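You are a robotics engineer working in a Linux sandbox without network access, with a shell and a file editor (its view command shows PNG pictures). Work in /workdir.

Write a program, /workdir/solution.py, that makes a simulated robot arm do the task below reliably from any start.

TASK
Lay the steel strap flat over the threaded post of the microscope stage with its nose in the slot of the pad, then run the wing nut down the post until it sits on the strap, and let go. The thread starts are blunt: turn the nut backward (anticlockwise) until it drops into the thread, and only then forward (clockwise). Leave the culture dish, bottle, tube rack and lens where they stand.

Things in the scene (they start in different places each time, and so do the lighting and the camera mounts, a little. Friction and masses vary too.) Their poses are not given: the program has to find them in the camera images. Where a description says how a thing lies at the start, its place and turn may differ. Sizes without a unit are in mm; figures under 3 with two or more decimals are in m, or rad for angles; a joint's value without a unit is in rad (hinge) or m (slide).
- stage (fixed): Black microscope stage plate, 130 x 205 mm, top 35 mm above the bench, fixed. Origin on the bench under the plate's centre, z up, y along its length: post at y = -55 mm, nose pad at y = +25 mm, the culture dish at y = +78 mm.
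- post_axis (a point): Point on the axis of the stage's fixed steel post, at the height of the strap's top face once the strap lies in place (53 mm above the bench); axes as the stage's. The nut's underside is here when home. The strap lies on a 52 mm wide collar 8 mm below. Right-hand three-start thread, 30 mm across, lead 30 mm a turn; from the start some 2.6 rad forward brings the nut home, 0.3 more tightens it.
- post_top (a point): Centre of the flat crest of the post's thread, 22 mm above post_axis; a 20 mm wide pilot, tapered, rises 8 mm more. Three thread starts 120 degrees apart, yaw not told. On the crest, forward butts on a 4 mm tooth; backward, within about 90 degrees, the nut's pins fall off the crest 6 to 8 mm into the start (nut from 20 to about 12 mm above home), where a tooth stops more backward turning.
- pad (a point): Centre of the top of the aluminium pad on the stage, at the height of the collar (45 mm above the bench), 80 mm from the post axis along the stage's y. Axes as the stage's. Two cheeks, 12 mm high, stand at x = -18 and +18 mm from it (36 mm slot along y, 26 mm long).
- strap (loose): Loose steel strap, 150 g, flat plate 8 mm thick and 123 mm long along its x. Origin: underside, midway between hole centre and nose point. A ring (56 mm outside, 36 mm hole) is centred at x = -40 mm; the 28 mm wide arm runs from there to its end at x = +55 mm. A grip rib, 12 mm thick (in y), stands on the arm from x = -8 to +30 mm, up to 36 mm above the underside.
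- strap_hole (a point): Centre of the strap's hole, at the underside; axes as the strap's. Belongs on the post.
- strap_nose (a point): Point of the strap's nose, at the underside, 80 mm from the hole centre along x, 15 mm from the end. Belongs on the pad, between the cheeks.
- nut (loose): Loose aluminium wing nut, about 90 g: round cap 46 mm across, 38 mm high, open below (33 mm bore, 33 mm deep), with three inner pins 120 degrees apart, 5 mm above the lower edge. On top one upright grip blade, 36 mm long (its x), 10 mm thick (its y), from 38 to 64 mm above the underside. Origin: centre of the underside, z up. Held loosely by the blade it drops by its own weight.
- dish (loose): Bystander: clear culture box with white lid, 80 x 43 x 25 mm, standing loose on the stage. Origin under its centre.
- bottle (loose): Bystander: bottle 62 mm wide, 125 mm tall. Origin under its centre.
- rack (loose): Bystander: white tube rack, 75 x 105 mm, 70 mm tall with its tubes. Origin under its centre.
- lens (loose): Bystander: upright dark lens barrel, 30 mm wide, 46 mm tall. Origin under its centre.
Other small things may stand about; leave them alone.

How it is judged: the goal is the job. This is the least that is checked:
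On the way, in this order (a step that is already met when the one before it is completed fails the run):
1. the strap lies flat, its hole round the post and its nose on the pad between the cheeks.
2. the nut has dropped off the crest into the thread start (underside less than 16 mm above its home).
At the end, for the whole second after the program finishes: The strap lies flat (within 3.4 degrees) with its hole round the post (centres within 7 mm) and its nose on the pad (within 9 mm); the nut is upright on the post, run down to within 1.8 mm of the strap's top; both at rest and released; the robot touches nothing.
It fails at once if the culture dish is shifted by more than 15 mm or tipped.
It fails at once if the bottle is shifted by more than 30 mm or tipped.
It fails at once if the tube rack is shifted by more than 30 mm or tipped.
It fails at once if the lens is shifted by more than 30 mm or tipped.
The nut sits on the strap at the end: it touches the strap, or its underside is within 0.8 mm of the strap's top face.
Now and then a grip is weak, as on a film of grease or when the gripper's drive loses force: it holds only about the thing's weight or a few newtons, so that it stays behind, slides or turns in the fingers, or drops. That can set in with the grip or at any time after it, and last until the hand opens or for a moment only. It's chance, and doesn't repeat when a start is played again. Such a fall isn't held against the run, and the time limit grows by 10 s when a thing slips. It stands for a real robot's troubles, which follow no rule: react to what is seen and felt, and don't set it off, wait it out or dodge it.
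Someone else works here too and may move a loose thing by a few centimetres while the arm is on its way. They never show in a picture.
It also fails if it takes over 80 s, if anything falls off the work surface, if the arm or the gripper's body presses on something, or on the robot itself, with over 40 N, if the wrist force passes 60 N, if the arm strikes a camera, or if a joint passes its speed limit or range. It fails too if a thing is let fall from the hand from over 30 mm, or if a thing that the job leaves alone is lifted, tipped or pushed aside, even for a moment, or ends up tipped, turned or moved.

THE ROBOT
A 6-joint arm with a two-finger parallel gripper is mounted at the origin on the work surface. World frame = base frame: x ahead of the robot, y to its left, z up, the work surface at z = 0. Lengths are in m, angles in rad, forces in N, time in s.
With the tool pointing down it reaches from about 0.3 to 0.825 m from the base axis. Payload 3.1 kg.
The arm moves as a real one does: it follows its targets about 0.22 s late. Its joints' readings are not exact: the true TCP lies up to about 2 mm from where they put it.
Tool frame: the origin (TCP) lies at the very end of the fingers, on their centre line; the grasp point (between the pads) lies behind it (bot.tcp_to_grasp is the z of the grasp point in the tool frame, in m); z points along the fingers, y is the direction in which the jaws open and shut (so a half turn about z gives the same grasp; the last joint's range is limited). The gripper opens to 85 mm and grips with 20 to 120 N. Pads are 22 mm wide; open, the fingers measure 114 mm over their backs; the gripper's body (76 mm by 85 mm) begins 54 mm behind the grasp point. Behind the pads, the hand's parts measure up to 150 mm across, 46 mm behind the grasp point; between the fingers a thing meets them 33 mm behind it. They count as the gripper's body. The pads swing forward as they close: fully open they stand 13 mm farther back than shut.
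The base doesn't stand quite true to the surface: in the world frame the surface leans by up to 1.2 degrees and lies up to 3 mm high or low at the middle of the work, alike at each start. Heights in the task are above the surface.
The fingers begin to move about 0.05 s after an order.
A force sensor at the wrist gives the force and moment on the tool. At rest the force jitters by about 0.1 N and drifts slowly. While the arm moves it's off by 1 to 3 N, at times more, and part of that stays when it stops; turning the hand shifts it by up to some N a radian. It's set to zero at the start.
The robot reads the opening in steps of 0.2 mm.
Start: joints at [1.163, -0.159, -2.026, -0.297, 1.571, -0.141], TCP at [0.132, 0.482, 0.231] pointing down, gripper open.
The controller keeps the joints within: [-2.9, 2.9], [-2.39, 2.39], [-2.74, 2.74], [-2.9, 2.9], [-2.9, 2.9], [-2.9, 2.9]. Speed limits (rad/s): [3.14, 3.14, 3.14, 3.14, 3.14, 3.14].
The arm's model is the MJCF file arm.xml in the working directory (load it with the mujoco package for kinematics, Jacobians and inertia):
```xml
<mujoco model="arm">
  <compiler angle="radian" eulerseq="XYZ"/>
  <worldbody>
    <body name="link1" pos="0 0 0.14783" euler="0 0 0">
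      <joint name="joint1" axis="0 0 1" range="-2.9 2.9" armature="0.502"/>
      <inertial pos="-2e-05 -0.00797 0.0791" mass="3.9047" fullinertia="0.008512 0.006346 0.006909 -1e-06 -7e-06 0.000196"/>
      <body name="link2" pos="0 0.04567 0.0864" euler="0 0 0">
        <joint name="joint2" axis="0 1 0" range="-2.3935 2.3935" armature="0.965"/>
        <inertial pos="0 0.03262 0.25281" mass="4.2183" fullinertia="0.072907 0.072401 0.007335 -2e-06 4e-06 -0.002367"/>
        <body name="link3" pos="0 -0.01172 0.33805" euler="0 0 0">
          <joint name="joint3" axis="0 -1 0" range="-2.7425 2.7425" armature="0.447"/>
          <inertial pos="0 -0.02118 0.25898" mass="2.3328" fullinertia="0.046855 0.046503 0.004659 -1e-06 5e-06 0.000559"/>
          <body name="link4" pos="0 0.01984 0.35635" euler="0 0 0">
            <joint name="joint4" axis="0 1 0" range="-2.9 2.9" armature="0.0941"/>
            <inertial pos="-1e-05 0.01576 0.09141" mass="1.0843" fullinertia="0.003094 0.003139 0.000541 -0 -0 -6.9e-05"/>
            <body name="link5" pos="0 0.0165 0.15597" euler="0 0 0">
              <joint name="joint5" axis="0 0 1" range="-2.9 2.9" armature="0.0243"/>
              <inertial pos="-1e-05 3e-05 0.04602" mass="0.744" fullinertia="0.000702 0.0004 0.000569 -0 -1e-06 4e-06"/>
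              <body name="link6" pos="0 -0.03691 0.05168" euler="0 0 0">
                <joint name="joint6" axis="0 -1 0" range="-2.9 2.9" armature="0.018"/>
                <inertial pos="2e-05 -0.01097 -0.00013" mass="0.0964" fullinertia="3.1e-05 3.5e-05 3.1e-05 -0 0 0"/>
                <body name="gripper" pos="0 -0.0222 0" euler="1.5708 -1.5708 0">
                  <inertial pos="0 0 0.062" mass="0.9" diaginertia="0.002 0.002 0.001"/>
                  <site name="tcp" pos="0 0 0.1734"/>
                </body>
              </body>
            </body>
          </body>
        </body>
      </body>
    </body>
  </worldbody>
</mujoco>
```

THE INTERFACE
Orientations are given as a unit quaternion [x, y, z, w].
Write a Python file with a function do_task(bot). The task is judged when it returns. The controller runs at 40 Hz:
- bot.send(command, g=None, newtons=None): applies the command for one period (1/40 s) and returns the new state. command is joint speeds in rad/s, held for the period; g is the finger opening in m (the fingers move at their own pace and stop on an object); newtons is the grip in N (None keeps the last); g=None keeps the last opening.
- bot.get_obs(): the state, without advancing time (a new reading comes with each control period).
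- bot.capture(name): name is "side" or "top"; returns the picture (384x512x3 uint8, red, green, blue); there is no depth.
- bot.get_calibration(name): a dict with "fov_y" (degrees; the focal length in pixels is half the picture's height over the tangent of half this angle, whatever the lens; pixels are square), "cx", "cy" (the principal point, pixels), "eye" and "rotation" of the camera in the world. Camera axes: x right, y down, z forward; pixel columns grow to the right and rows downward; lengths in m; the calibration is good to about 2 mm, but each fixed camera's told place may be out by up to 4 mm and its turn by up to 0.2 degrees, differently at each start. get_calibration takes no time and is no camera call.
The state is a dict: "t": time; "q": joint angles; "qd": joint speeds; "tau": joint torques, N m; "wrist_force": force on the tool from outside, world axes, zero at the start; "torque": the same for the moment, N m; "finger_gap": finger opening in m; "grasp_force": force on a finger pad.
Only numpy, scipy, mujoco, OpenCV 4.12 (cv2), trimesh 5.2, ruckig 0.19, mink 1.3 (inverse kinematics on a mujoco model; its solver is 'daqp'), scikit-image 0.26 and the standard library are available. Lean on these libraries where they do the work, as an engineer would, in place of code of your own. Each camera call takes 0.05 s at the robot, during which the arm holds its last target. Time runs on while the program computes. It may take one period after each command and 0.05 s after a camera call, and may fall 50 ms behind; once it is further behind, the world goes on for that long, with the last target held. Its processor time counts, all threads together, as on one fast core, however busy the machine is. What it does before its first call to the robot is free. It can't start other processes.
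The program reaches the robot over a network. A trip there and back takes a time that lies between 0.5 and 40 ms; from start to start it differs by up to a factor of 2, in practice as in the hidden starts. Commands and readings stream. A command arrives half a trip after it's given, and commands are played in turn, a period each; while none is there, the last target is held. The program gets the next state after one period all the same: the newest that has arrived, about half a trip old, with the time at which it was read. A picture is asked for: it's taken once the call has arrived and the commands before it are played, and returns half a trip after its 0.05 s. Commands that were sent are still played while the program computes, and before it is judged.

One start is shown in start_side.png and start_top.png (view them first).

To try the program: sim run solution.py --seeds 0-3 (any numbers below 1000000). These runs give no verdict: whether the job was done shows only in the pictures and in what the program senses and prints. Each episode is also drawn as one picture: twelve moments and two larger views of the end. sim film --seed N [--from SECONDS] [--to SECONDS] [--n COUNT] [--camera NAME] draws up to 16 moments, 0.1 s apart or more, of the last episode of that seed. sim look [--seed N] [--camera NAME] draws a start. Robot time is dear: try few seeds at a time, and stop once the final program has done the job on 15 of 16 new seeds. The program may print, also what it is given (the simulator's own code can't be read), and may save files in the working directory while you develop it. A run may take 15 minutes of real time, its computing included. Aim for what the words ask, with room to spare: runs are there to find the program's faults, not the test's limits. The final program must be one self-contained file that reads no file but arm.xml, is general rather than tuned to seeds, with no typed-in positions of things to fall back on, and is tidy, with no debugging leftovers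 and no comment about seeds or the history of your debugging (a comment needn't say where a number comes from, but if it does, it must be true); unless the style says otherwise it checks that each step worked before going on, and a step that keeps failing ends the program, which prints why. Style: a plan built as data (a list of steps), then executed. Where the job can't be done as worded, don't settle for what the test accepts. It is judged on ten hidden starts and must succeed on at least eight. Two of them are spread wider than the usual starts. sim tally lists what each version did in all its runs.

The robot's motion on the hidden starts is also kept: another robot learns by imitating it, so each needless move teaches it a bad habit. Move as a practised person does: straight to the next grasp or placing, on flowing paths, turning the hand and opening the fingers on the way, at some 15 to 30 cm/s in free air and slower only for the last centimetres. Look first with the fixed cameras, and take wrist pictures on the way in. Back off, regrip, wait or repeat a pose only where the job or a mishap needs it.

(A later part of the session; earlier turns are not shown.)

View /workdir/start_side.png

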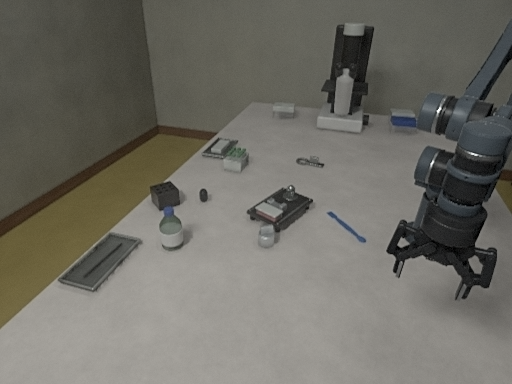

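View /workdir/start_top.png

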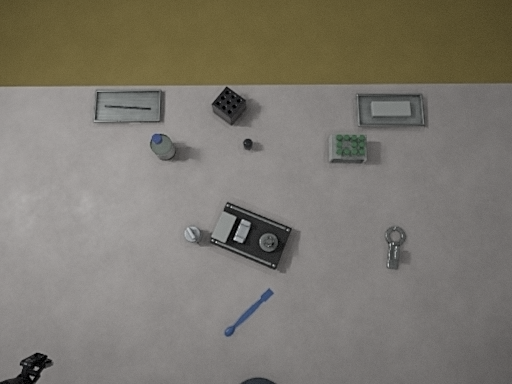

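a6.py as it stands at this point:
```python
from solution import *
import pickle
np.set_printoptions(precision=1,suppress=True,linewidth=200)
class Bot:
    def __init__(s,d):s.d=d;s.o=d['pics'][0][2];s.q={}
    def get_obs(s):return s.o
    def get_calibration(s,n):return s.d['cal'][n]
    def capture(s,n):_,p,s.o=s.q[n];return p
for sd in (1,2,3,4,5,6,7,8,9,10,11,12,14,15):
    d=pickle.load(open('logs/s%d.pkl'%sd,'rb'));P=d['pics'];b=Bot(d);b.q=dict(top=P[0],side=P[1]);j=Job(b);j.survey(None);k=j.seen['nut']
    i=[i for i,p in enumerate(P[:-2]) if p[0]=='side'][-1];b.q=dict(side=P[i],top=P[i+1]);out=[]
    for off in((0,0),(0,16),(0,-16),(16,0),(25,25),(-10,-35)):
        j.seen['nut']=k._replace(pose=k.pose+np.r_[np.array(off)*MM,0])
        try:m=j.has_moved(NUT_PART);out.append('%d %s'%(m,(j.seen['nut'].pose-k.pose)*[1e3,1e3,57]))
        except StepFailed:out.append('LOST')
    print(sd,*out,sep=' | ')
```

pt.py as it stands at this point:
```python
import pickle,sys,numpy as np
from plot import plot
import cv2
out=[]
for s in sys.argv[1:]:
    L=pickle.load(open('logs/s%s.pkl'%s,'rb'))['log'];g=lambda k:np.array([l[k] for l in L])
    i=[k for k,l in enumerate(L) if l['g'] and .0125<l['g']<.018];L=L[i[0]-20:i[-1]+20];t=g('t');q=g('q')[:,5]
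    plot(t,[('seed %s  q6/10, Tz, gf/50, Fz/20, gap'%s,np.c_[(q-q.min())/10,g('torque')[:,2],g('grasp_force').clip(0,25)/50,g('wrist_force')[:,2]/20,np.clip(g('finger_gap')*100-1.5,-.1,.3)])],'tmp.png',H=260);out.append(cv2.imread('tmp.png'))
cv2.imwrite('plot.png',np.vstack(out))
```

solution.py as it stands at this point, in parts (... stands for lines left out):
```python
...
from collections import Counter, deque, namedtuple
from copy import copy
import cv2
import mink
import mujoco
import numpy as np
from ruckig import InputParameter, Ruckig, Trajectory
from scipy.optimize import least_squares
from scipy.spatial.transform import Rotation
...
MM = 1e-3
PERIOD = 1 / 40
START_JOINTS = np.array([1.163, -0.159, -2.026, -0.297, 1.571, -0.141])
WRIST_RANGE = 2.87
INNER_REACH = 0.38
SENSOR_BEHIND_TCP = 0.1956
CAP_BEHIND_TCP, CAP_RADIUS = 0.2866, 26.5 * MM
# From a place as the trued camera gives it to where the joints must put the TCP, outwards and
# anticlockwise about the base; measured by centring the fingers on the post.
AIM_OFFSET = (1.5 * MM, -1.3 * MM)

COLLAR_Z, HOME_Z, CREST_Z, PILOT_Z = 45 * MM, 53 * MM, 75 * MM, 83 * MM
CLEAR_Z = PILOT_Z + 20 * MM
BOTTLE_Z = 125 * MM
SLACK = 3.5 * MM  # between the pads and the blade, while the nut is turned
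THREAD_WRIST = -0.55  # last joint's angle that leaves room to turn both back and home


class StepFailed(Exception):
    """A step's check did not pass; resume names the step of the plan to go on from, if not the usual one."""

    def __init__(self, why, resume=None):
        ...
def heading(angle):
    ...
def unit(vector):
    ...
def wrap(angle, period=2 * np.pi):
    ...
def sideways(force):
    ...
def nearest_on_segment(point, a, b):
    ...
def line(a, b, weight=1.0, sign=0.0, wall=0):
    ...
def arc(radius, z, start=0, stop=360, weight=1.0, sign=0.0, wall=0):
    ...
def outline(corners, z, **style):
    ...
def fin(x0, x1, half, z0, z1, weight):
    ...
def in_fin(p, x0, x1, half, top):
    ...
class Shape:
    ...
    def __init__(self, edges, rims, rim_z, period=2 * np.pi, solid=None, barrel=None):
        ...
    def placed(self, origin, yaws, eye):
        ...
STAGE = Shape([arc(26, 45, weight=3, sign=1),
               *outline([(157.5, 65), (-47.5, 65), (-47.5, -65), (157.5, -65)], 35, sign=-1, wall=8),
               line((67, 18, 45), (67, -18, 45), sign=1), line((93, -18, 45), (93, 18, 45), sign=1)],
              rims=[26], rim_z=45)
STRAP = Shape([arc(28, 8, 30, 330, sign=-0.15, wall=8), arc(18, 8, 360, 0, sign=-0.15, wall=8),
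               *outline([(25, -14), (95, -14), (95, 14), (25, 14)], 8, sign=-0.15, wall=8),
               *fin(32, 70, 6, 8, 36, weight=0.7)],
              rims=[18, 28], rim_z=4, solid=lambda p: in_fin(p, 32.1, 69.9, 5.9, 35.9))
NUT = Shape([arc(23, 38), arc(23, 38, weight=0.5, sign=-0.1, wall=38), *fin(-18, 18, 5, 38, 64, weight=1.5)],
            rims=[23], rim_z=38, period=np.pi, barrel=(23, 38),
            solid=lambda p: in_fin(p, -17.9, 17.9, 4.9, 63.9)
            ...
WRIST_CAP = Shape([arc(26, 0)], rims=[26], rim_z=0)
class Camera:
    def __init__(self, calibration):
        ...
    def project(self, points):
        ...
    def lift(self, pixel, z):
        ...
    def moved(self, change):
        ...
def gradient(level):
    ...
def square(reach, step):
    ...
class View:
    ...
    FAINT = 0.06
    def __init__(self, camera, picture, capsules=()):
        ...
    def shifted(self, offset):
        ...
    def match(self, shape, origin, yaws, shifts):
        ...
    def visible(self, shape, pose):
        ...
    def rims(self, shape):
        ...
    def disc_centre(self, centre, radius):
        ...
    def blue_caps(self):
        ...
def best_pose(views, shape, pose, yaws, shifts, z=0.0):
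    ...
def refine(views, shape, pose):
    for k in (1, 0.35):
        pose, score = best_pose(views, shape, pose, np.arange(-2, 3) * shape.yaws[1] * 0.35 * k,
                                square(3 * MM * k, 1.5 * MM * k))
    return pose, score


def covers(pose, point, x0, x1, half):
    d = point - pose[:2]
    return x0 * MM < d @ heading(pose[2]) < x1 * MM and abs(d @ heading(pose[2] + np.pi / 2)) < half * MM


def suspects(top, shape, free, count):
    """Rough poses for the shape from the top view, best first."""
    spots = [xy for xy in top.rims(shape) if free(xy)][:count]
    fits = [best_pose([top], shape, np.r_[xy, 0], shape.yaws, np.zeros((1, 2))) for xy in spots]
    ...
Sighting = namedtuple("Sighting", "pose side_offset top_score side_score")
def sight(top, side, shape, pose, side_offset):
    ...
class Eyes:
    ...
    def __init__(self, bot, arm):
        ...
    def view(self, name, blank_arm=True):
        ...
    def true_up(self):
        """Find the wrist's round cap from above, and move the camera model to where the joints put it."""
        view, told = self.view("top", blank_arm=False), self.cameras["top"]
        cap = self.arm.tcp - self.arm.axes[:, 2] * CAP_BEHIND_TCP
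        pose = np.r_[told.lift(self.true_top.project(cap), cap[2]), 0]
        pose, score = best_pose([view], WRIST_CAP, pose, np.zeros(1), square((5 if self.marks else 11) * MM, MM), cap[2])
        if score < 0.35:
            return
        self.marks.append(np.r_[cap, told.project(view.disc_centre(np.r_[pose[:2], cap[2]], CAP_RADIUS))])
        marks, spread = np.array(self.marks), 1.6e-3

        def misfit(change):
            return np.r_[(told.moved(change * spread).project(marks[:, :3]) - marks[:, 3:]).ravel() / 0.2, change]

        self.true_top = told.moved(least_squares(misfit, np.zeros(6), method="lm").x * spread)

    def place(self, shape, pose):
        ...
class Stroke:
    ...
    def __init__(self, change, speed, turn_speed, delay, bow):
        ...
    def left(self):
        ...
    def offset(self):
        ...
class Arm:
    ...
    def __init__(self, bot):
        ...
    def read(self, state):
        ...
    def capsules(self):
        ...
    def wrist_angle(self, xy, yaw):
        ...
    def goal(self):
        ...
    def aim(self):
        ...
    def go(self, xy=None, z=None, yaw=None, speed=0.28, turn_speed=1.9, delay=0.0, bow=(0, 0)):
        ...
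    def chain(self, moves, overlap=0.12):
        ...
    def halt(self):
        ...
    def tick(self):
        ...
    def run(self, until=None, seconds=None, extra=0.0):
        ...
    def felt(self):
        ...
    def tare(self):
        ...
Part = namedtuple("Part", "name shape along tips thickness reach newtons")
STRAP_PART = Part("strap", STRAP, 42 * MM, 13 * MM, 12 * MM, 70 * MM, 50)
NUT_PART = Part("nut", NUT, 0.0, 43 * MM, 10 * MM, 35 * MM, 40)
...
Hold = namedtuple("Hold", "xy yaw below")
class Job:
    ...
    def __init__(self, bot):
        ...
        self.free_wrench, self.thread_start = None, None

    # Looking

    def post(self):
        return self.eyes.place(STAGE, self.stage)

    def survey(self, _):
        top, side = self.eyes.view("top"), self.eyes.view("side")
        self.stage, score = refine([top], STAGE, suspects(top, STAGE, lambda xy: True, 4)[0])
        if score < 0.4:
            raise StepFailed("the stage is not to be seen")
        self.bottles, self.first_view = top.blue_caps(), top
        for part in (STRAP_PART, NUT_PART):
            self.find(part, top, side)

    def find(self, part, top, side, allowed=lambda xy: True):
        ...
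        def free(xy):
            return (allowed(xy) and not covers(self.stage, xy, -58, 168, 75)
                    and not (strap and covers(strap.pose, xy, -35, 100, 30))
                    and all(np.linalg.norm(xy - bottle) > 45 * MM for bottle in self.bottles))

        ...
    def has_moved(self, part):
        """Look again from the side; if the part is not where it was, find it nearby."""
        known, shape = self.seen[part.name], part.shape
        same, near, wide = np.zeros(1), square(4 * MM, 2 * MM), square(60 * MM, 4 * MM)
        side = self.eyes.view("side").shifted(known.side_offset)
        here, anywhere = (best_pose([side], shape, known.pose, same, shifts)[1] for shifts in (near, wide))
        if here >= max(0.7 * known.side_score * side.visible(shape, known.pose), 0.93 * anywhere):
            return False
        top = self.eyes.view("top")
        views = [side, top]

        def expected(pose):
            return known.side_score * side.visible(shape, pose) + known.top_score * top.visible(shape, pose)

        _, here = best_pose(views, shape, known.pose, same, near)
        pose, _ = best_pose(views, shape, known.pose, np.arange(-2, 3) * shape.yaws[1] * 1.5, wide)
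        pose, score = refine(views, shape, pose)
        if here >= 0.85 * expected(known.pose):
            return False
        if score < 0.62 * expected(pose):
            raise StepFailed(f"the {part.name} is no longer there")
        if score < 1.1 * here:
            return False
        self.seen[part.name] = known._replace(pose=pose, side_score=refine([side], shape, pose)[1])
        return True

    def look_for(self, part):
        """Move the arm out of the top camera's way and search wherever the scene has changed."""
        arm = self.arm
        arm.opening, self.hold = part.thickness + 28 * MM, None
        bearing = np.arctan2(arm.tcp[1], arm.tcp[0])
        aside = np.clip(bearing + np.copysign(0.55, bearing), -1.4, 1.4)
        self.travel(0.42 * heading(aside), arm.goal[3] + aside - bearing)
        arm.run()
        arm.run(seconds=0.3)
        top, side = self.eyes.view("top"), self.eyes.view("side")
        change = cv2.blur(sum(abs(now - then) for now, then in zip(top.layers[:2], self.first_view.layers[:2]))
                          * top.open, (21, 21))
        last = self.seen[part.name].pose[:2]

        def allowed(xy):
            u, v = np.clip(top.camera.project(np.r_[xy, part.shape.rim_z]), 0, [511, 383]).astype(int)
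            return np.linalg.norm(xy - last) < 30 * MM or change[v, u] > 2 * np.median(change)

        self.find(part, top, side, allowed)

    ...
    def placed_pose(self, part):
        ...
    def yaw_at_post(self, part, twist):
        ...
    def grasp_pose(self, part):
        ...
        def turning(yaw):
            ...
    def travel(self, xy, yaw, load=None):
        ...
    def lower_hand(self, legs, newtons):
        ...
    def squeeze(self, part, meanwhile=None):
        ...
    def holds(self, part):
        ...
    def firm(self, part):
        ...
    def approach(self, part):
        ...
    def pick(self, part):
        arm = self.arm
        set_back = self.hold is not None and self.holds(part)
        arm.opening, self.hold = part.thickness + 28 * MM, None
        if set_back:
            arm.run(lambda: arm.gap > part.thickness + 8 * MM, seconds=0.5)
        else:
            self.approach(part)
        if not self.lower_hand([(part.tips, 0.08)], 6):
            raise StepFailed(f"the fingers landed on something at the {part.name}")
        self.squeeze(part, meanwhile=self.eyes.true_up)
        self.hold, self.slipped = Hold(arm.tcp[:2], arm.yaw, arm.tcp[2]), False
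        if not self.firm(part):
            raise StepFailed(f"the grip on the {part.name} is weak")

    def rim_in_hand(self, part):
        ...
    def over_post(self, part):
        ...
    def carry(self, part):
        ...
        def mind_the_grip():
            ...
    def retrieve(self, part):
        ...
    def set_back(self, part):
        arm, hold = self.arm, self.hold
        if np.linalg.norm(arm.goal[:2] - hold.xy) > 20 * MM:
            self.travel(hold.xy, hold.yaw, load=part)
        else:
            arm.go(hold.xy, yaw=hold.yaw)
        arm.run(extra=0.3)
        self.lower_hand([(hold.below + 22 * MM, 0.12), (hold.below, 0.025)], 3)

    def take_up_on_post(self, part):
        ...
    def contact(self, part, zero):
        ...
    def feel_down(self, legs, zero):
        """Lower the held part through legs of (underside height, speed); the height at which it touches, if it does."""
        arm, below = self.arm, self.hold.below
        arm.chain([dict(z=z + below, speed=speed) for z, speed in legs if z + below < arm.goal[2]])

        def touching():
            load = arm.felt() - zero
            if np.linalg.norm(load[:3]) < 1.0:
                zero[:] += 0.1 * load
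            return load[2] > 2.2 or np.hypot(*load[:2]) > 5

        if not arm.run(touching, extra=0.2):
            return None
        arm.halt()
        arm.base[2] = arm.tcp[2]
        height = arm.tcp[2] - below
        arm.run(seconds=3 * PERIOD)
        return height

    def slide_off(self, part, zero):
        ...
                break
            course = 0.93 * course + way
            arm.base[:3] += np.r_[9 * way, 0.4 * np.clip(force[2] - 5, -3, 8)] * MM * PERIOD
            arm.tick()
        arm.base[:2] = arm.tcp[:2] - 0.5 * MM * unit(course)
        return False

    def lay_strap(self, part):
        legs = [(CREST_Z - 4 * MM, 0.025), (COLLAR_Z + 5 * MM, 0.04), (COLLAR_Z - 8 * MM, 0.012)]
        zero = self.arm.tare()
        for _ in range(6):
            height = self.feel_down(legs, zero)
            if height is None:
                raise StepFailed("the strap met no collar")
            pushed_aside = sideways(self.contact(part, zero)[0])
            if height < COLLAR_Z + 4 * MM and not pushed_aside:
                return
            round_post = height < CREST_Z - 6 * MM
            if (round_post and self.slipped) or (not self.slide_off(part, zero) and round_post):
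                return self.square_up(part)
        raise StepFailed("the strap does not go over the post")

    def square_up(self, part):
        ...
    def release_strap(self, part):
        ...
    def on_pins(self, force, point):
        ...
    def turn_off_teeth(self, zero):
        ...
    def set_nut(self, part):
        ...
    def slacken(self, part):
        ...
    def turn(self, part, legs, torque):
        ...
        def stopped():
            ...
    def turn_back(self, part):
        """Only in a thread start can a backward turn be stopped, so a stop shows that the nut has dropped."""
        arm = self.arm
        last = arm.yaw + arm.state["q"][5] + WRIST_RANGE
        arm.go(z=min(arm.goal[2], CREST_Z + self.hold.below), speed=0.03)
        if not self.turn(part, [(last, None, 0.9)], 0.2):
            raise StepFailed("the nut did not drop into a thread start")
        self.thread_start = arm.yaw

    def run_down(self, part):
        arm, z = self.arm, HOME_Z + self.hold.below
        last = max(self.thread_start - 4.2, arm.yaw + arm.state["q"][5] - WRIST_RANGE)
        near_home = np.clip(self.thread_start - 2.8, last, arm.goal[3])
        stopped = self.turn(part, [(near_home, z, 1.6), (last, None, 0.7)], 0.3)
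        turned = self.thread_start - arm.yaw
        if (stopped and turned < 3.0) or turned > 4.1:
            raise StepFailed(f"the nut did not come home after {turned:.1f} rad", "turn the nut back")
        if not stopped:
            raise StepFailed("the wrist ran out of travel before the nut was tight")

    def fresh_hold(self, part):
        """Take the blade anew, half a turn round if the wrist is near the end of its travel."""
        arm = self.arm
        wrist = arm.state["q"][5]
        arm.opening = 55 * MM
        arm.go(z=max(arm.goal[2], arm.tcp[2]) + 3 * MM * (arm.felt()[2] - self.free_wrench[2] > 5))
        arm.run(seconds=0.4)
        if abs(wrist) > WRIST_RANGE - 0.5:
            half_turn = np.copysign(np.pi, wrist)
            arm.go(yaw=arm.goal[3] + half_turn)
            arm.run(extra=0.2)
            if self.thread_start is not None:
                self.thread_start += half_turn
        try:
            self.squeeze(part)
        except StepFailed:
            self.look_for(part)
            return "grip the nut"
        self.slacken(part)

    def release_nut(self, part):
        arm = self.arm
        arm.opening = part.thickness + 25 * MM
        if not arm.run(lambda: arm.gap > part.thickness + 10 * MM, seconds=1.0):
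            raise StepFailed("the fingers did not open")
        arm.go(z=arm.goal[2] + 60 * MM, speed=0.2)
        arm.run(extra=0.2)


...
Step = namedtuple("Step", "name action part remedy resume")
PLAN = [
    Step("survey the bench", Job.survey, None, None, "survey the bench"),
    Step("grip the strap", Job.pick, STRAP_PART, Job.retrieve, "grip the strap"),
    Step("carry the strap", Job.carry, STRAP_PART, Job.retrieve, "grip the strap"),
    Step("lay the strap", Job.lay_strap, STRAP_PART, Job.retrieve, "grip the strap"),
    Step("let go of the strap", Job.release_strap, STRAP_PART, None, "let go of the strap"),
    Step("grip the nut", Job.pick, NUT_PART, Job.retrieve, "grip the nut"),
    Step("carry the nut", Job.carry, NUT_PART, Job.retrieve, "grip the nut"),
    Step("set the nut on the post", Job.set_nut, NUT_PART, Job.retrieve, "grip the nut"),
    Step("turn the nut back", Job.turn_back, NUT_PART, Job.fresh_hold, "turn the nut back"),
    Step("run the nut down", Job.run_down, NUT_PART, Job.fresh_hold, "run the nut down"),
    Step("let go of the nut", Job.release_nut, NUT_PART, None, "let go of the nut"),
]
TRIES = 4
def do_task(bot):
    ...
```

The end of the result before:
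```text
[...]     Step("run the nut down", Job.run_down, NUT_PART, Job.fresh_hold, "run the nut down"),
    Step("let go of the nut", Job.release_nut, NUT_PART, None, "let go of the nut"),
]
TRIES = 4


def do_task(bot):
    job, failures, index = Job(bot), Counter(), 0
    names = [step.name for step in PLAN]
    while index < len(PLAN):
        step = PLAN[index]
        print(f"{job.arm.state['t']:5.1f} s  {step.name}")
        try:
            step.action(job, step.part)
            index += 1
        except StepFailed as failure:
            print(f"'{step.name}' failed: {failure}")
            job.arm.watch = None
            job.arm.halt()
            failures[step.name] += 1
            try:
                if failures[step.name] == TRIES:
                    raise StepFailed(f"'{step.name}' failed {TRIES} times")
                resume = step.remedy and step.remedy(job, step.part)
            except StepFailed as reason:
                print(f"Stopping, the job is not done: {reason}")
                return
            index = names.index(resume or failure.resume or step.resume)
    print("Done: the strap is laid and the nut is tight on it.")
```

```bash
cd /workdir; python - <<'E'
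s=open('solution.py').read()
def rep(a,b,n=1):
    global s
    assert s.count(a)==n,(a,s.count(a)); s=s.replace(a,b)
rep("""        same, near, wide = np.zeros(1), square(4 * MM, 2 * MM), square(60 * MM, 4 * MM)
""","""        same, near, wide = np.zeros(1), square(2 * MM, 2 * MM), square(60 * MM, 4 * MM)
        wide = wide[~self.on_stage(known.pose[:2] + wide)]
""")
rep("np.arange(-2, 3) * shape.yaws[1] * 1.5, wide","np.arange(-2, 3) * 0.12, wide")
rep("not covers(self.stage, xy, -58, 168, 75)","not self.on_stage(xy)")
rep("    def survey(self, _):","    def on_stage(self, xy):\n        return covers(self.stage, xy, -58, 168, 75)\n\n    def survey(self, _):")
rep("""def covers(pose, point, x0, x1, half):
    d = point - pose[:2]
    return x0 * MM < d @ heading(pose[2]) < x1 * MM and abs(d @ heading(pose[2] + np.pi / 2)) < half * MM
""",'''def covers(pose, points, x0, x1, half):
    """Whether points lie in a rectangle given in mm in the pose's frame."""
    x, y = ((points - pose[:2]) @ heading(pose[2] + turn) / MM for turn in (0, np.pi / 2))
    return (x0 < x) & (x < x1) & (abs(y) < half)
''')
s=s.replace("part.thickness + 28 * MM","part.thickness + ROOM").replace("part.thickness + 25 * MM","part.thickness + ROOM")
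rep("SLACK = 3.5","ROOM = 28 * MM  # between the open pads and a rib or blade\nSLACK = 3.5")
rep("set_back = self.hold is not None","still_held = self.hold is not None");rep("        if set_back:","        if still_held:")
rep("        arm.run()\n        arm.run(seconds=0.3)\n","        arm.run(extra=0.3)\n")
rep("""        arm.go(z=max(arm.goal[2], arm.tcp[2]) + 3 * MM * (arm.felt()[2] - self.free_wrench[2] > 5))
""","""        if arm.felt()[2] - self.free_wrench[2] > 5:
            arm.go(z=arm.tcp[2] + 3 * MM)
""")
rep("""        pose, score = best_pose([view], WRIST_CAP, pose, np.zeros(1), square((5 if self.marks else 11) * MM, MM), cap[2])
""","""        reach = 5 * MM if self.marks else 11 * MM
        pose, score = best_pose([view], WRIST_CAP, pose, np.zeros(1), square(reach, MM), cap[2])
""")
rep("Lower the held part through legs of (underside height, speed); the height at which it touches, if it does.","Lower the held part through legs of (underside height, speed); the height where it touches, or None.")
rep("""        self.thread_start = arm.yaw
""","""        self.thread_start = arm.yaw
""")
rep("""            raise StepFailed("the wrist ran out of travel before the nut was tight")
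""","""            raise StepFailed("the wrist ran out of travel before the nut was tight")
        print(f"         tight after {turned:.2f} rad")
""")
rep("""    def run_down(self, part):
""",'''    def run_down(self, part):
        """From the backward stop to tight takes about 3.5 rad, the play in the fingers included."""
''')
rep("""    def lay_strap(self, part):
""",'''    def lay_strap(self, part):
        """The strap is laid when it first bears at the collar's height: it has passed the crest and the cheeks."""
''')
rep("-0.141])\n","-0.141])  # where the servos' targets begin\n")
open('solution.py','w').write(s)
E
python a6.py; awk 'length>120' solution.py; python -m pyflakes solution.py 2>/dev/null; grep -n print solution.py
sim run solution.py --seeds 200-207 | tee out/final1.txt | grep -v -e ' s  [a-z]' -e printed -e drawn
```

```text
1 | 0 [0. 0. 0.] | 1 [ 0.  -1.   5.6] | 1 [ 0.  -1.   5.6] | 1 [ 0.  -1.   5.6] | 1 [-0.5  2.   2.1] | 1 [-0.  -1.   5.6]
2 | 0 [0. 0. 0.] | 1 [ 0.5 -1.  -5.7] | 1 [ 0.5 -1.  -5.7] | 1 [ 0.5 -1.  -5.7] | 1 [ 0.5 -1.  -5.7] | 1 [ 0.5 -1.  -5.5]
3 | 0 [0. 0. 0.] | 1 [ 0.   0.5 -3.4] | 1 [ 0. -1. -7.] | 1 [ 0. -1. -7.] | 1 [ 0.   0.5 -3.5] | 1 [ 0.   0.5 -2.4]
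4 | 0 [0. 0. 0.] | 1 [ 1.5  0.5 -5.7] | 1 [ 1.5  0.5 -5.7] | 1 [ 1.5  0.5 -5.6] | 1 [ 1.5  1.5 -6.8] | 1 [-0.   3.5 -9.3]
5 | 0 [0. 0. 0.] | 1 [ 0.   0.  -5.6] | 1 [ 0.   0.  -5.6] | 1 [ 0.   0.  -5.6] | 1 [ -0.5   0.5 -11.5] | 1 [-1.   9.5 -5.8]
6 | 0 [0. 0. 0.] | 1 [ 0.  -1.   6.8] | 1 [ 0.  -1.   6.8] | 1 [ 0.  -1.   6.8] | 1 [ 0.5 -1.   7.9] | 1 [ 0.5 -1.   6.8]
7 | 0 [0. 0. 0.] | 1 [-1.5  1.5  1.1] | 1 [-1.5  1.5  1.1] | 1 [-1.5  1.5  1.1] | 1 [-1.  1.  0.] | 1 [-1.   4.   8.2]
8 | 0 [0. 0. 0.] | 1 [ 0. -1.  0.] | 1 [ 0. -1.  0.] | 1 [ 0. -1.  0.] | 1 [ 0.  -1.   6.7] | 1 [ -2.    4.5 -17.2]
9 | 0 [0. 0. 0.] | 1 [ 0.5  3.5 -2.1] | 1 [ 0.5  3.5 -2.1] | 1 [ 0.5  3.5 -2.1] | 1 [ 0.5  3.5 -2.3] | 1 [ 0.5  3.5 -2.1]
10 | 0 [0. 0. 0.] | 1 [  1.    7.6 -11.5] | 1 [  1.    7.6 -11.5] | 1 [  1.    7.6 -11.5] | 1 [  1.    7.5 -11.5] | 1 [ 1.5  6.5 -8.1]
11 | 0 [0. 0. 0.] | 1 [-3.5  8.  -1. ] | 1 [-3.5  8.  -1. ] | 1 [-3.5  8.  -1. ] | 1 [-3.  10.5 -7.9] | 1 [-1.5  0.5  2.4]
12 | 0 [0. 0. 0.] | 1 [ 0.   0.  -3.4] | 1 [ 0.   0.  -3.4] | 1 [ 0.   0.  -3.4] | 1 [ 0.  -0.  -4.6] | 1 [ 0.  -0.  -4.6]
14 | 0 [0. 0. 0.] | 1 [0.  0.  4.6] | 1 [0.  0.  4.7] | 1 [0.  0.  4.7] | 1 [-0.5 -1.  10.3] | 1 [0.  0.  4.7]
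15 | 0 [0. 0. 0.] | 1 [ 0.   3.  12.5] | 1 [ 0.   3.  12.5] | 1 [ 0.   3.  12.5] | 1 [ 0.   3.  12.6] | 1 [ 0.   3.  12.5]
        _, _, boxes, centres = cv2.connectedComponentsWithStats((blue > 1.3 * np.maximum(red, green) + 4).astype(np.uint8))
942:        print(f"         tight after {turned:.2f} rad")
997:        print(f"{job.arm.state['t']:5.1f} s  {step.name}")
1002:            print(f"'{step.name}' failed: {failure}")
1011:                print(f"Stopping, the job is not done: {reason}")
1014:    print("Done: the strap is laid and the nut is tight on it.")
seed 200: ran (27.63 s, 0.23 s of it while the program computed)
  peaks (forces smoothed over 0.04 s; joint_speed as a share of its limit): {'wrist_N': 9.35, 'joint_speed': 0.52}
    'carry the nut' failed: the grip on the nut gave way
             tight after 3.53 rad
    Done: the strap is laid and the nut is tight on it.
seed 201: ran (27.81 s, 0.25 s of it while the program computed)
  peaks (forces smoothed over 0.04 s; joint_speed as a share of its limit): {'wrist_N': 9.67, 'joint_speed': 0.72}
             tight after 3.56 rad
    Done: the strap is laid and the nut is tight on it.
seed 202: ran (25.77 s, 0.26 s of it while the program computed)
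  peaks (forces smoothed over 0.04 s; joint_speed as a share of its limit): {'wrist_N': 6.94, 'joint_speed': 0.69}
             tight after 3.52 rad
    Done: the strap is laid and the nut is tight on it.
seed 203: ran (25.27 s, 0.38 s of it while the program computed)
  peaks (forces smoothed over 0.04 s; joint_speed as a share of its limit): {'wrist_N': 8.52, 'joint_speed': 0.51}; upsets: ['strap was moved 23 mm at 2.7 s']
             tight after 3.51 rad
    Done: the strap is laid and the nut is tight on it.
seed 204: ran (26.02 s, 0.24 s of it while the program computed)
  peaks (forces smoothed over 0.04 s; joint_speed as a share of its limit): {'wrist_N': 11.13, 'joint_speed': 0.69}
             tight after 3.51 rad
    Done: the strap is laid and the nut is tight on it.
seed 205: ran (24.92 s, 0.38 s of it while the program computed)
  peaks (forces smoothed over 0.04 s; joint_speed as a share of its limit): {'wrist_N': 7.77, 'joint_speed': 0.68}; upsets: ['strap was moved 21 mm at 2.4 s']
             tight after 3.53 rad
    Done: the strap is laid and the nut is tight on it.
seed 206: ran (27.23 s, 0.35 s of it while the program computed)
  peaks (forces smoothed over 0.04 s; joint_speed as a share of its limit): {'wrist_N': 6.26, 'joint_speed': 0.5}; upsets: ['strap was moved 22 mm at 3.9 s']
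             tight after 3.52 rad
    Done: the strap is laid and the nut is tight on it.
seed 207: ran (28.23 s, 0.35 s of it while the program computed)
  peaks (forces smoothed over 0.04 s; joint_speed as a share of its limit): {'wrist_N': 13.0, 'joint_speed': 0.5}; upsets: ['strap was moved 16 mm at 3.6 s']
             tight after 3.48 rad
    Done: the strap is laid and the nut is tight on it.
8 run
```

```bash
cd /workdir; wc -l solution.py; grep -o '^ *def [a-z_]*' solution.py | sort | uniq -d; sed -n 1,65p solution.py; sed -n '/def grasp_pose/,/def pick/p' solution.py; grep -n -i -e seed -e debug solution.py
```

```text
1014 solution.py
    def __init__
"""Lay the strap over the stage's post, then run the wing nut down on it.

Things are found by matching their edges in the two fixed cameras, and the top camera is trued up
on the robot's own wrist. The last millimetres, and the thread, are found by feel.
The job is the list PLAN at the end of the file.
"""
from collections import Counter, deque, namedtuple
from copy import copy

import cv2
import mink
import mujoco
import numpy as np
from ruckig import InputParameter, Ruckig, Trajectory
from scipy.optimize import least_squares
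from scipy.spatial.transform import Rotation

cv2.setNumThreads(1)

MM = 1e-3
PERIOD = 1 / 40
START_JOINTS = np.array([1.163, -0.159, -2.026, -0.297, 1.571, -0.141])  # where the servos' targets begin
WRIST_RANGE = 2.87
INNER_REACH = 0.38
SENSOR_BEHIND_TCP = 0.1956
CAP_BEHIND_TCP, CAP_RADIUS = 0.2866, 26.5 * MM
# From a place as the trued camera gives it to where the joints must put the TCP, outwards and
# anticlockwise about the base; measured by centring the fingers on the post.
AIM_OFFSET = (1.5 * MM, -1.3 * MM)

COLLAR_Z, HOME_Z, CREST_Z, PILOT_Z = 45 * MM, 53 * MM, 75 * MM, 83 * MM
CLEAR_Z = PILOT_Z + 20 * MM
BOTTLE_Z = 125 * MM
ROOM = 28 * MM  # between the open pads and a rib or blade
SLACK = 3.5 * MM  # between the pads and the blade, while the nut is turned
THREAD_WRIST = -0.55  # last joint's angle that leaves room to turn both back and home


class StepFailed(Exception):
    """A step's check did not pass; resume names the step of the plan to go on from, if not the usual one."""

    def __init__(self, why, resume=None):
        super().__init__(why)
        self.resume = resume


def heading(angle):
    return np.array([np.cos(angle), np.sin(angle)])


def unit(vector):
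    return vector / max(np.linalg.norm(vector), 1e-9)


def wrap(angle, period=2 * np.pi):
    return (angle + period / 2) % period - period / 2


def sideways(force):
    return np.hypot(*force[:2]) > max(1.5 * force[2], 2.5)


def nearest_on_segment(point, a, b):
    share = (point - a) @ (b - a) / max((b - a) @ (b - a), 1e-9)
    return a + np.clip(share, 0, 1) * (b - a)
    def grasp_pose(self, part):
        """Where to grip, with the half turn that makes for the least turning now and on the way to the post."""
        arm, post, pose = self.arm, self.post(), self.placed_pose(part)
        xy = pose[:2] + part.along * heading(pose[2])
        now = arm.wrist_angle(arm.goal[:2], arm.goal[3])

        def turning(yaw):
            wrist = arm.wrist_angle(xy, yaw)
            later = arm.wrist_angle(post[:2], self.yaw_at_post(part, yaw - pose[2]))
            return abs(wrist - now) + abs(later - wrist) + 100 * (max(abs(wrist), abs(later)) > WRIST_RANGE - 0.2)

        return xy, min(wrap(pose[2]) + np.pi * np.arange(-3, 4), key=turning)

    def travel(self, xy, yaw, load=None):
        """Rise and cross over in one sweep; returns as the crossing ends, for the descent to blend in."""
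        arm = self.arm
        start = arm.goal
        below, reach = (self.hold.below, load.reach) if load else (0.0, 35 * MM)
        by_bottle = any(np.linalg.norm(nearest_on_segment(bottle, start[:2], xy) - bottle) < reach + 45 * MM
                        for bottle in self.bottles)
        height = below + (BOTTLE_Z + 15 * MM if by_bottle else CLEAR_Z)
        if start[2] < height:
            arm.go(z=height)
            arm.run(lambda: arm.aim[2] > start[2] + 0.55 * (height - start[2]))
        inmost = nearest_on_segment(np.zeros(2), start[:2], xy)
        lack = min(INNER_REACH, np.hypot(*xy), np.hypot(*start[:2])) - np.hypot(*inmost)
        cross = arm.go(xy, height, yaw, bow=max(lack, 0) * unit(inmost))
        arm.run(lambda: cross.left() < 0.4)

    def lower_hand(self, legs, newtons):
        """Sink through legs of (z, speed); False if the hand met something on the way."""
        arm = self.arm
        zero = arm.tare()
        arm.chain([dict(z=z, speed=speed) for z, speed in legs if z < arm.goal[2]])
        if arm.run(lambda: arm.felt()[2] - zero[2] > newtons, extra=0.1):
            arm.halt()
            arm.base[2] = arm.tcp[2]
            return False
        return True

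    def squeeze(self, part, meanwhile=None):
        """Close on the part's rib or blade, and check that it is between the pads."""
        arm = self.arm
        arm.opening, arm.grip = 0.0, part.newtons
        arm.run(seconds=0.25)
        if meanwhile:
            meanwhile()
        arm.run(lambda: arm.gap < 5 * MM or (self.firm(part) and self.holds(part)), seconds=0.6)
        if not self.holds(part):
            raise StepFailed(f"the fingers closed to {arm.gap / MM:.1f} mm, not on the {part.name}")

    def holds(self, part):
        return -3.5 * MM < self.arm.gap - part.thickness < 1.5 * MM

    def firm(self, part):
        return self.arm.state["grasp_force"] > 0.5 * part.newtons

    def approach(self, part):
        """Bring the open hand over the part's grip, checking on the way down that it still lies there."""
        arm, hover = self.arm, part.tips + 42 * MM
        xy, yaw = self.grasp_pose(part)
        if np.linalg.norm(xy - arm.goal[:2]) > 20 * MM:
            self.travel(xy, yaw)
        else:
            arm.go(xy, yaw=arm.goal[3] + wrap(yaw - arm.goal[3], np.pi))
        sink = arm.go(z=hover, speed=0.15)
        arm.run(lambda: sink.left() < 0.2)
        for _ in range(2):
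            if not self.has_moved(part):
                return
            xy, yaw = self.grasp_pose(part)
            arm.go(xy, yaw=arm.goal[3] + wrap(yaw - arm.goal[3], np.pi))
            arm.run()

    def pick(self, part):
```

```bash
cd /workdir; sim run solution.py --seeds 208-215 | tee out/final2.txt | grep -v -e ' s  [a-z]' -e printed -e drawn
python - <<'E'
import cv2,glob,numpy as np
S=[];T=[]
for s in range(200,216):
    im=cv2.imread(glob.glob('pics/film_*_%d.png'%s)[0]);c=im[675:]
    S.append(cv2.resize(c[135:295,600+200:600+400],None,fx=2,fy=2,interpolation=cv2.INTER_CUBIC));T.append(cv2.resize(c[80:320,120:500],(400,253)))
for n,L in(('e1',S),('e2',T)):cv2.imwrite(n+'.png',cv2.convertScaleAbs(np.vstack([np.hstack(L[i:i+4]) for i in range(0,16,4)]),alpha=1.35))
E
sim tally | tail -20
```

View /workdir/e1.png

View /workdir/e2.png

```text
seed 208: ran (26.47 s, 0.28 s of it while the program computed)
  peaks (forces smoothed over 0.04 s; joint_speed as a share of its limit): {'wrist_N': 18.32, 'joint_speed': 0.5}
             tight after 3.29 rad
    Done: the strap is laid and the nut is tight on it.
seed 209: ran (23.8 s, 0.28 s of it while the program computed)
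  peaks (forces smoothed over 0.04 s; joint_speed as a share of its limit): {'wrist_N': 13.61, 'joint_speed': 0.5}
             tight after 3.51 rad
    Done: the strap is laid and the nut is tight on it.
seed 210: ran (25.35 s, 0.39 s of it while the program computed)
  peaks (forces smoothed over 0.04 s; joint_speed as a share of its limit): {'wrist_N': 13.43, 'joint_speed': 0.5}; upsets: ['strap was moved 23 mm at 2.6 s']
             tight after 3.51 rad
    Done: the strap is laid and the nut is tight on it.
seed 211: ran (27.25 s, 0.39 s of it while the program computed)
  peaks (forces smoothed over 0.04 s; joint_speed as a share of its limit): {'wrist_N': 10.4, 'joint_speed': 0.5}; upsets: ['strap was moved 22 mm at 3.4 s']
             tight after 3.55 rad
    Done: the strap is laid and the nut is tight on it.
seed 212: ran (26.88 s, 0.22 s of it while the program computed)
  peaks (forces smoothed over 0.04 s; joint_speed as a share of its limit): {'wrist_N': 10.3, 'joint_speed': 0.56}
             tight after 3.48 rad
    Done: the strap is laid and the nut is tight on it.
seed 213: ran (29.05 s, 0.23 s of it while the program computed)
  peaks (forces smoothed over 0.04 s; joint_speed as a share of its limit): {'wrist_N': 10.12, 'joint_speed': 0.5}
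             tight after 3.52 rad
    Done: the strap is laid and the nut is tight on it.
seed 214: ran (27.5 s, 0.38 s of it while the program computed)
  peaks (forces smoothed over 0.04 s; joint_speed as a share of its limit): {'wrist_N': 12.22, 'joint_speed': 0.5}; upsets: ['strap was moved 24 mm at 3.4 s']
             tight after 3.53 rad
    Done: the strap is laid and the nut is tight on it.
seed 215: ran (27.45 s, 0.34 s of it while the program computed)
  peaks (forces smoothed over 0.04 s; joint_speed as a share of its limit): {'wrist_N': 8.22, 'joint_speed': 0.5}; upsets: ['strap was moved 25 mm at 3.6 s']
             tight after 3.50 rad
    Done: the strap is laid and the nut is tight on it.
8 run
versions 1-3: 17 runs
version 4, dev.py: 1 runs, on seeds 0; peak wrist force 21 N, highest fall 1 mm, largest shift of a thing to be left alone 0 mm
version 5, dev.py: 6 runs, on seeds 1-6; peak wrist force 11 N, highest fall 4 mm, largest shift of a thing to be left alone 0 mm
version 6, dev.py: 6 runs, on seeds 1,3,7-10; peak wrist force 61 N, highest fall 25 mm, largest shift of a thing to be left alone 0 mm
version 7, m2.py: 8 runs, on seeds 0-7; peak wrist force 34 N, highest fall 0 mm, largest shift of a thing to be left alone 0 mm
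version 8, dev.py: 6 runs, on seeds 3,11-15; peak wrist force 17 N, highest fall 3 mm, largest shift of a thing to be left alone 0 mm
version 9, dev.py: 1 runs, on seeds 11; peak wrist force 11 N, highest fall 0 mm, largest shift of a thing to be left alone 0 mm
version 10, dev.py: 1 runs, on seeds 4; peak wrist force 15 N, highest fall 85 mm, largest shift of a thing to be left alone 0 mm
version 11, dev.py: 1 runs, on seeds 15; peak wrist force 21 N, highest fall 18 mm, largest shift of a thing to be left alone 0 mm
version 12, dev.py: 2 runs, on seeds 3,20; peak wrist force 12 N, highest fall 2 mm, largest shift of a thing to be left alone 0 mm
version 13, probe.py: 32 runs, on seeds 100-131; peak wrist force 0 N, highest fall 0 mm, largest shift of a thing to be left alone 0 mm
version 14, dev.py: 3 runs, on seeds 2-3,15; peak wrist force 10 N, highest fall 2 mm, largest shift of a thing to be left alone 0 mm
version 15, solution.py as it stands: 16 runs, on seeds 200-215; peak wrist force 18 N, highest fall 3 mm, largest shift of a thing to be left alone 0 mm
```

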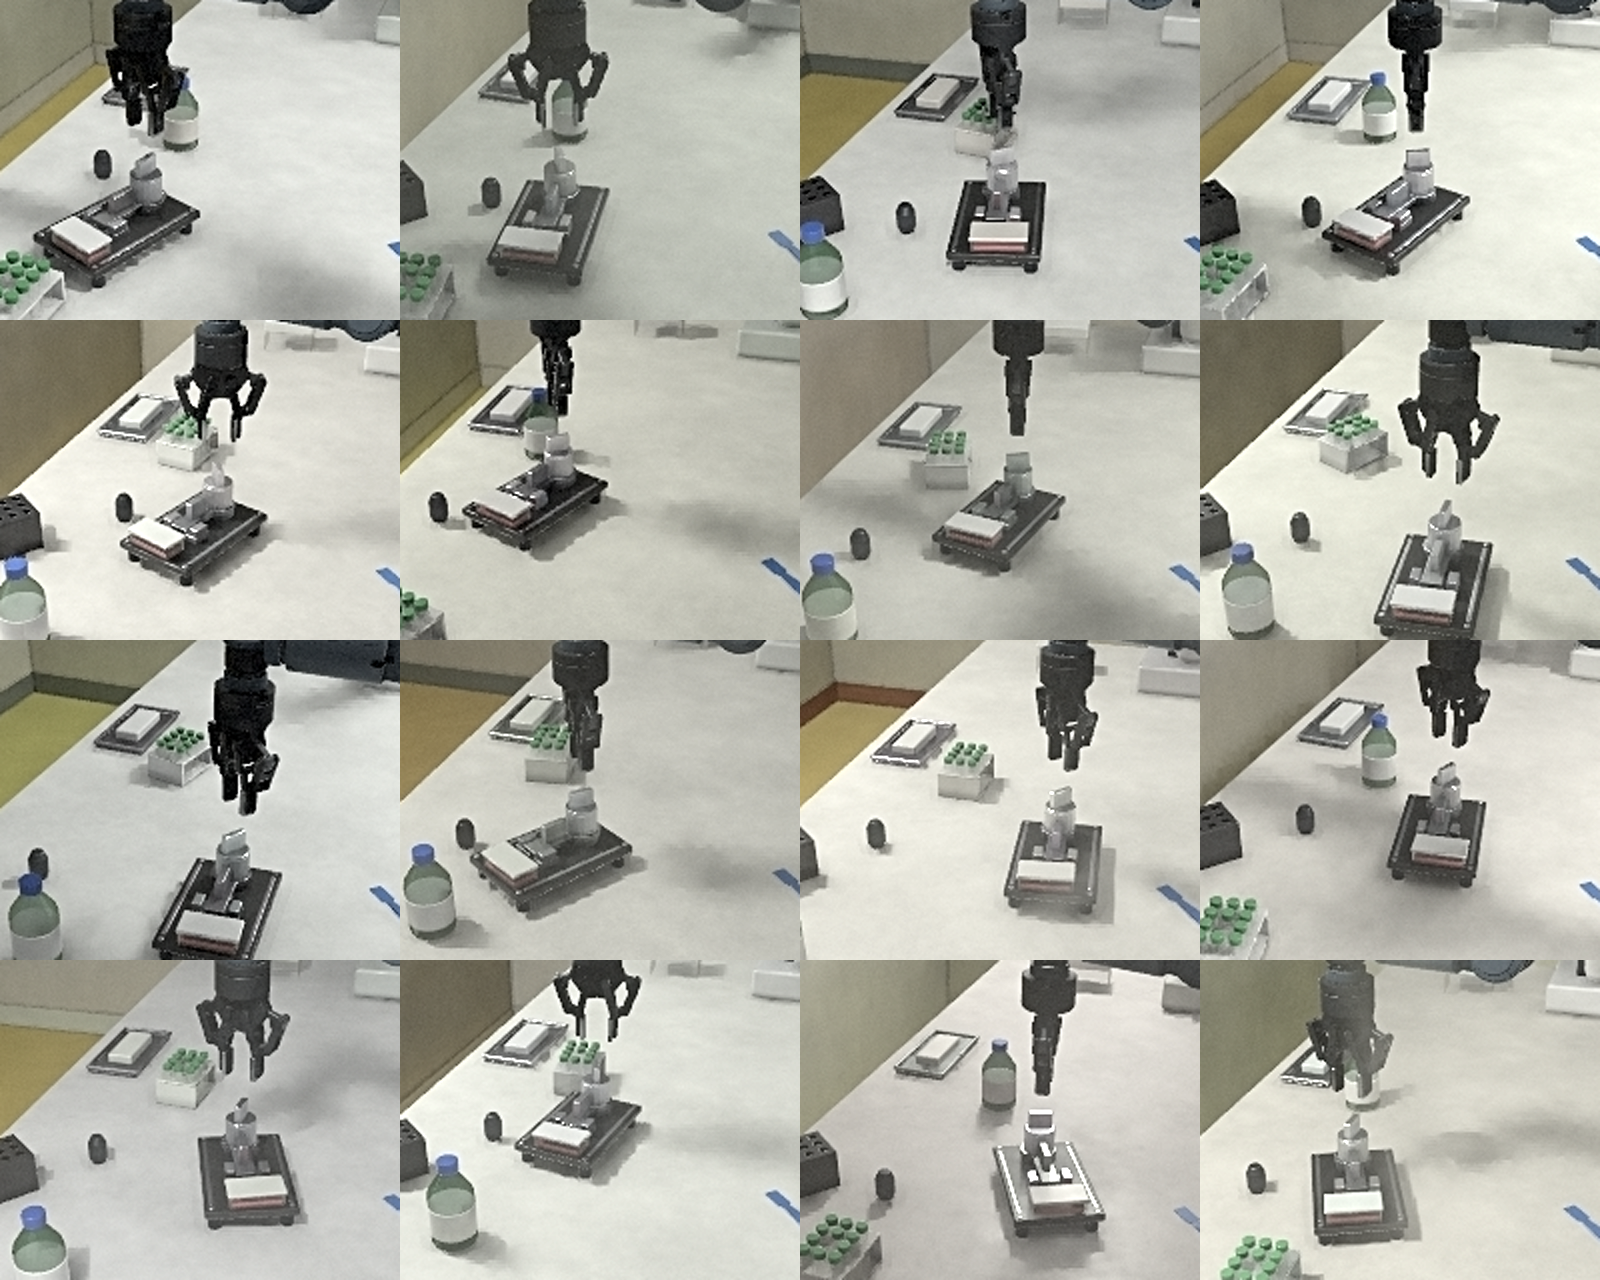

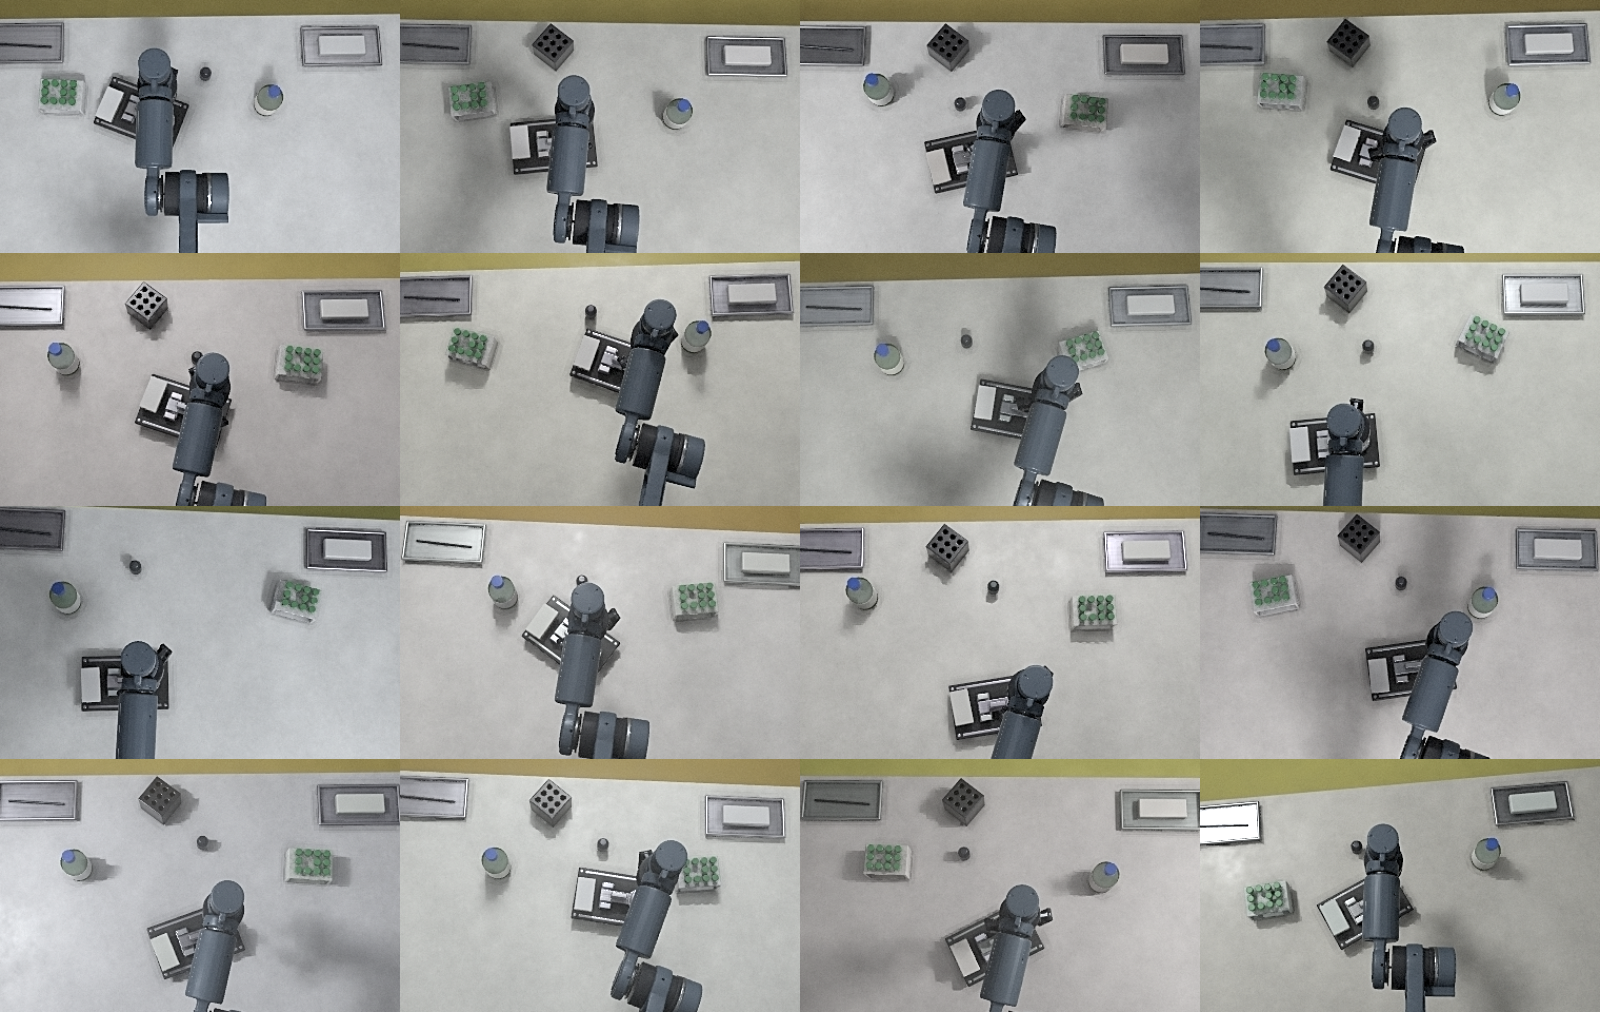

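```bash
cd /workdir; cat solution.py chk.txt wrap.txt > dev.py; sim run dev.py --seeds 208 | tee o.txt | grep -e peaks -e tight -e PROBE -e fail; mv $(grep -o 'logs/[0-9]*.pkl' o.txt) logs/s208.pkl; python pt.py 208
```

View /workdir/plot.png

```text
  peaks (forces smoothed over 0.04 s; joint_speed as a share of its limit): {'wrist_N': 18.15, 'joint_speed': 0.5}
             tight after 3.29 rad
    Done: the strap is laid and the nut is tight on it.
    PROBE blade top (117) True 117.14727410734119
    PROBE rib top at 60 (81) True 81.22901002072486
```

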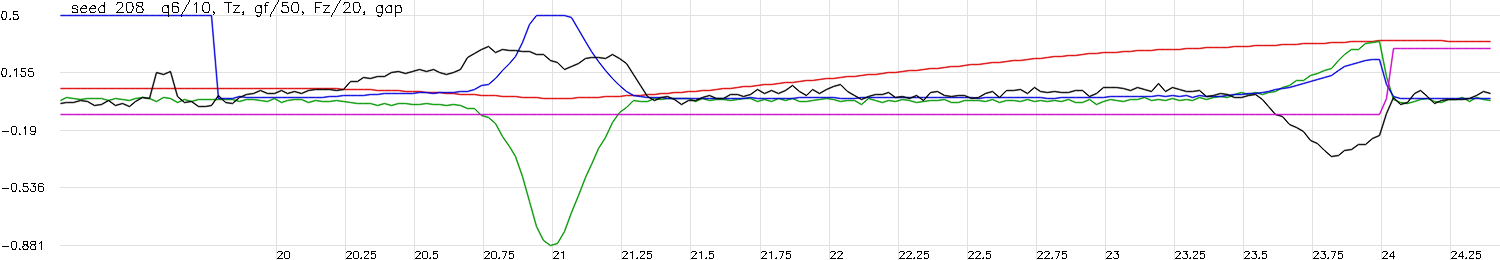

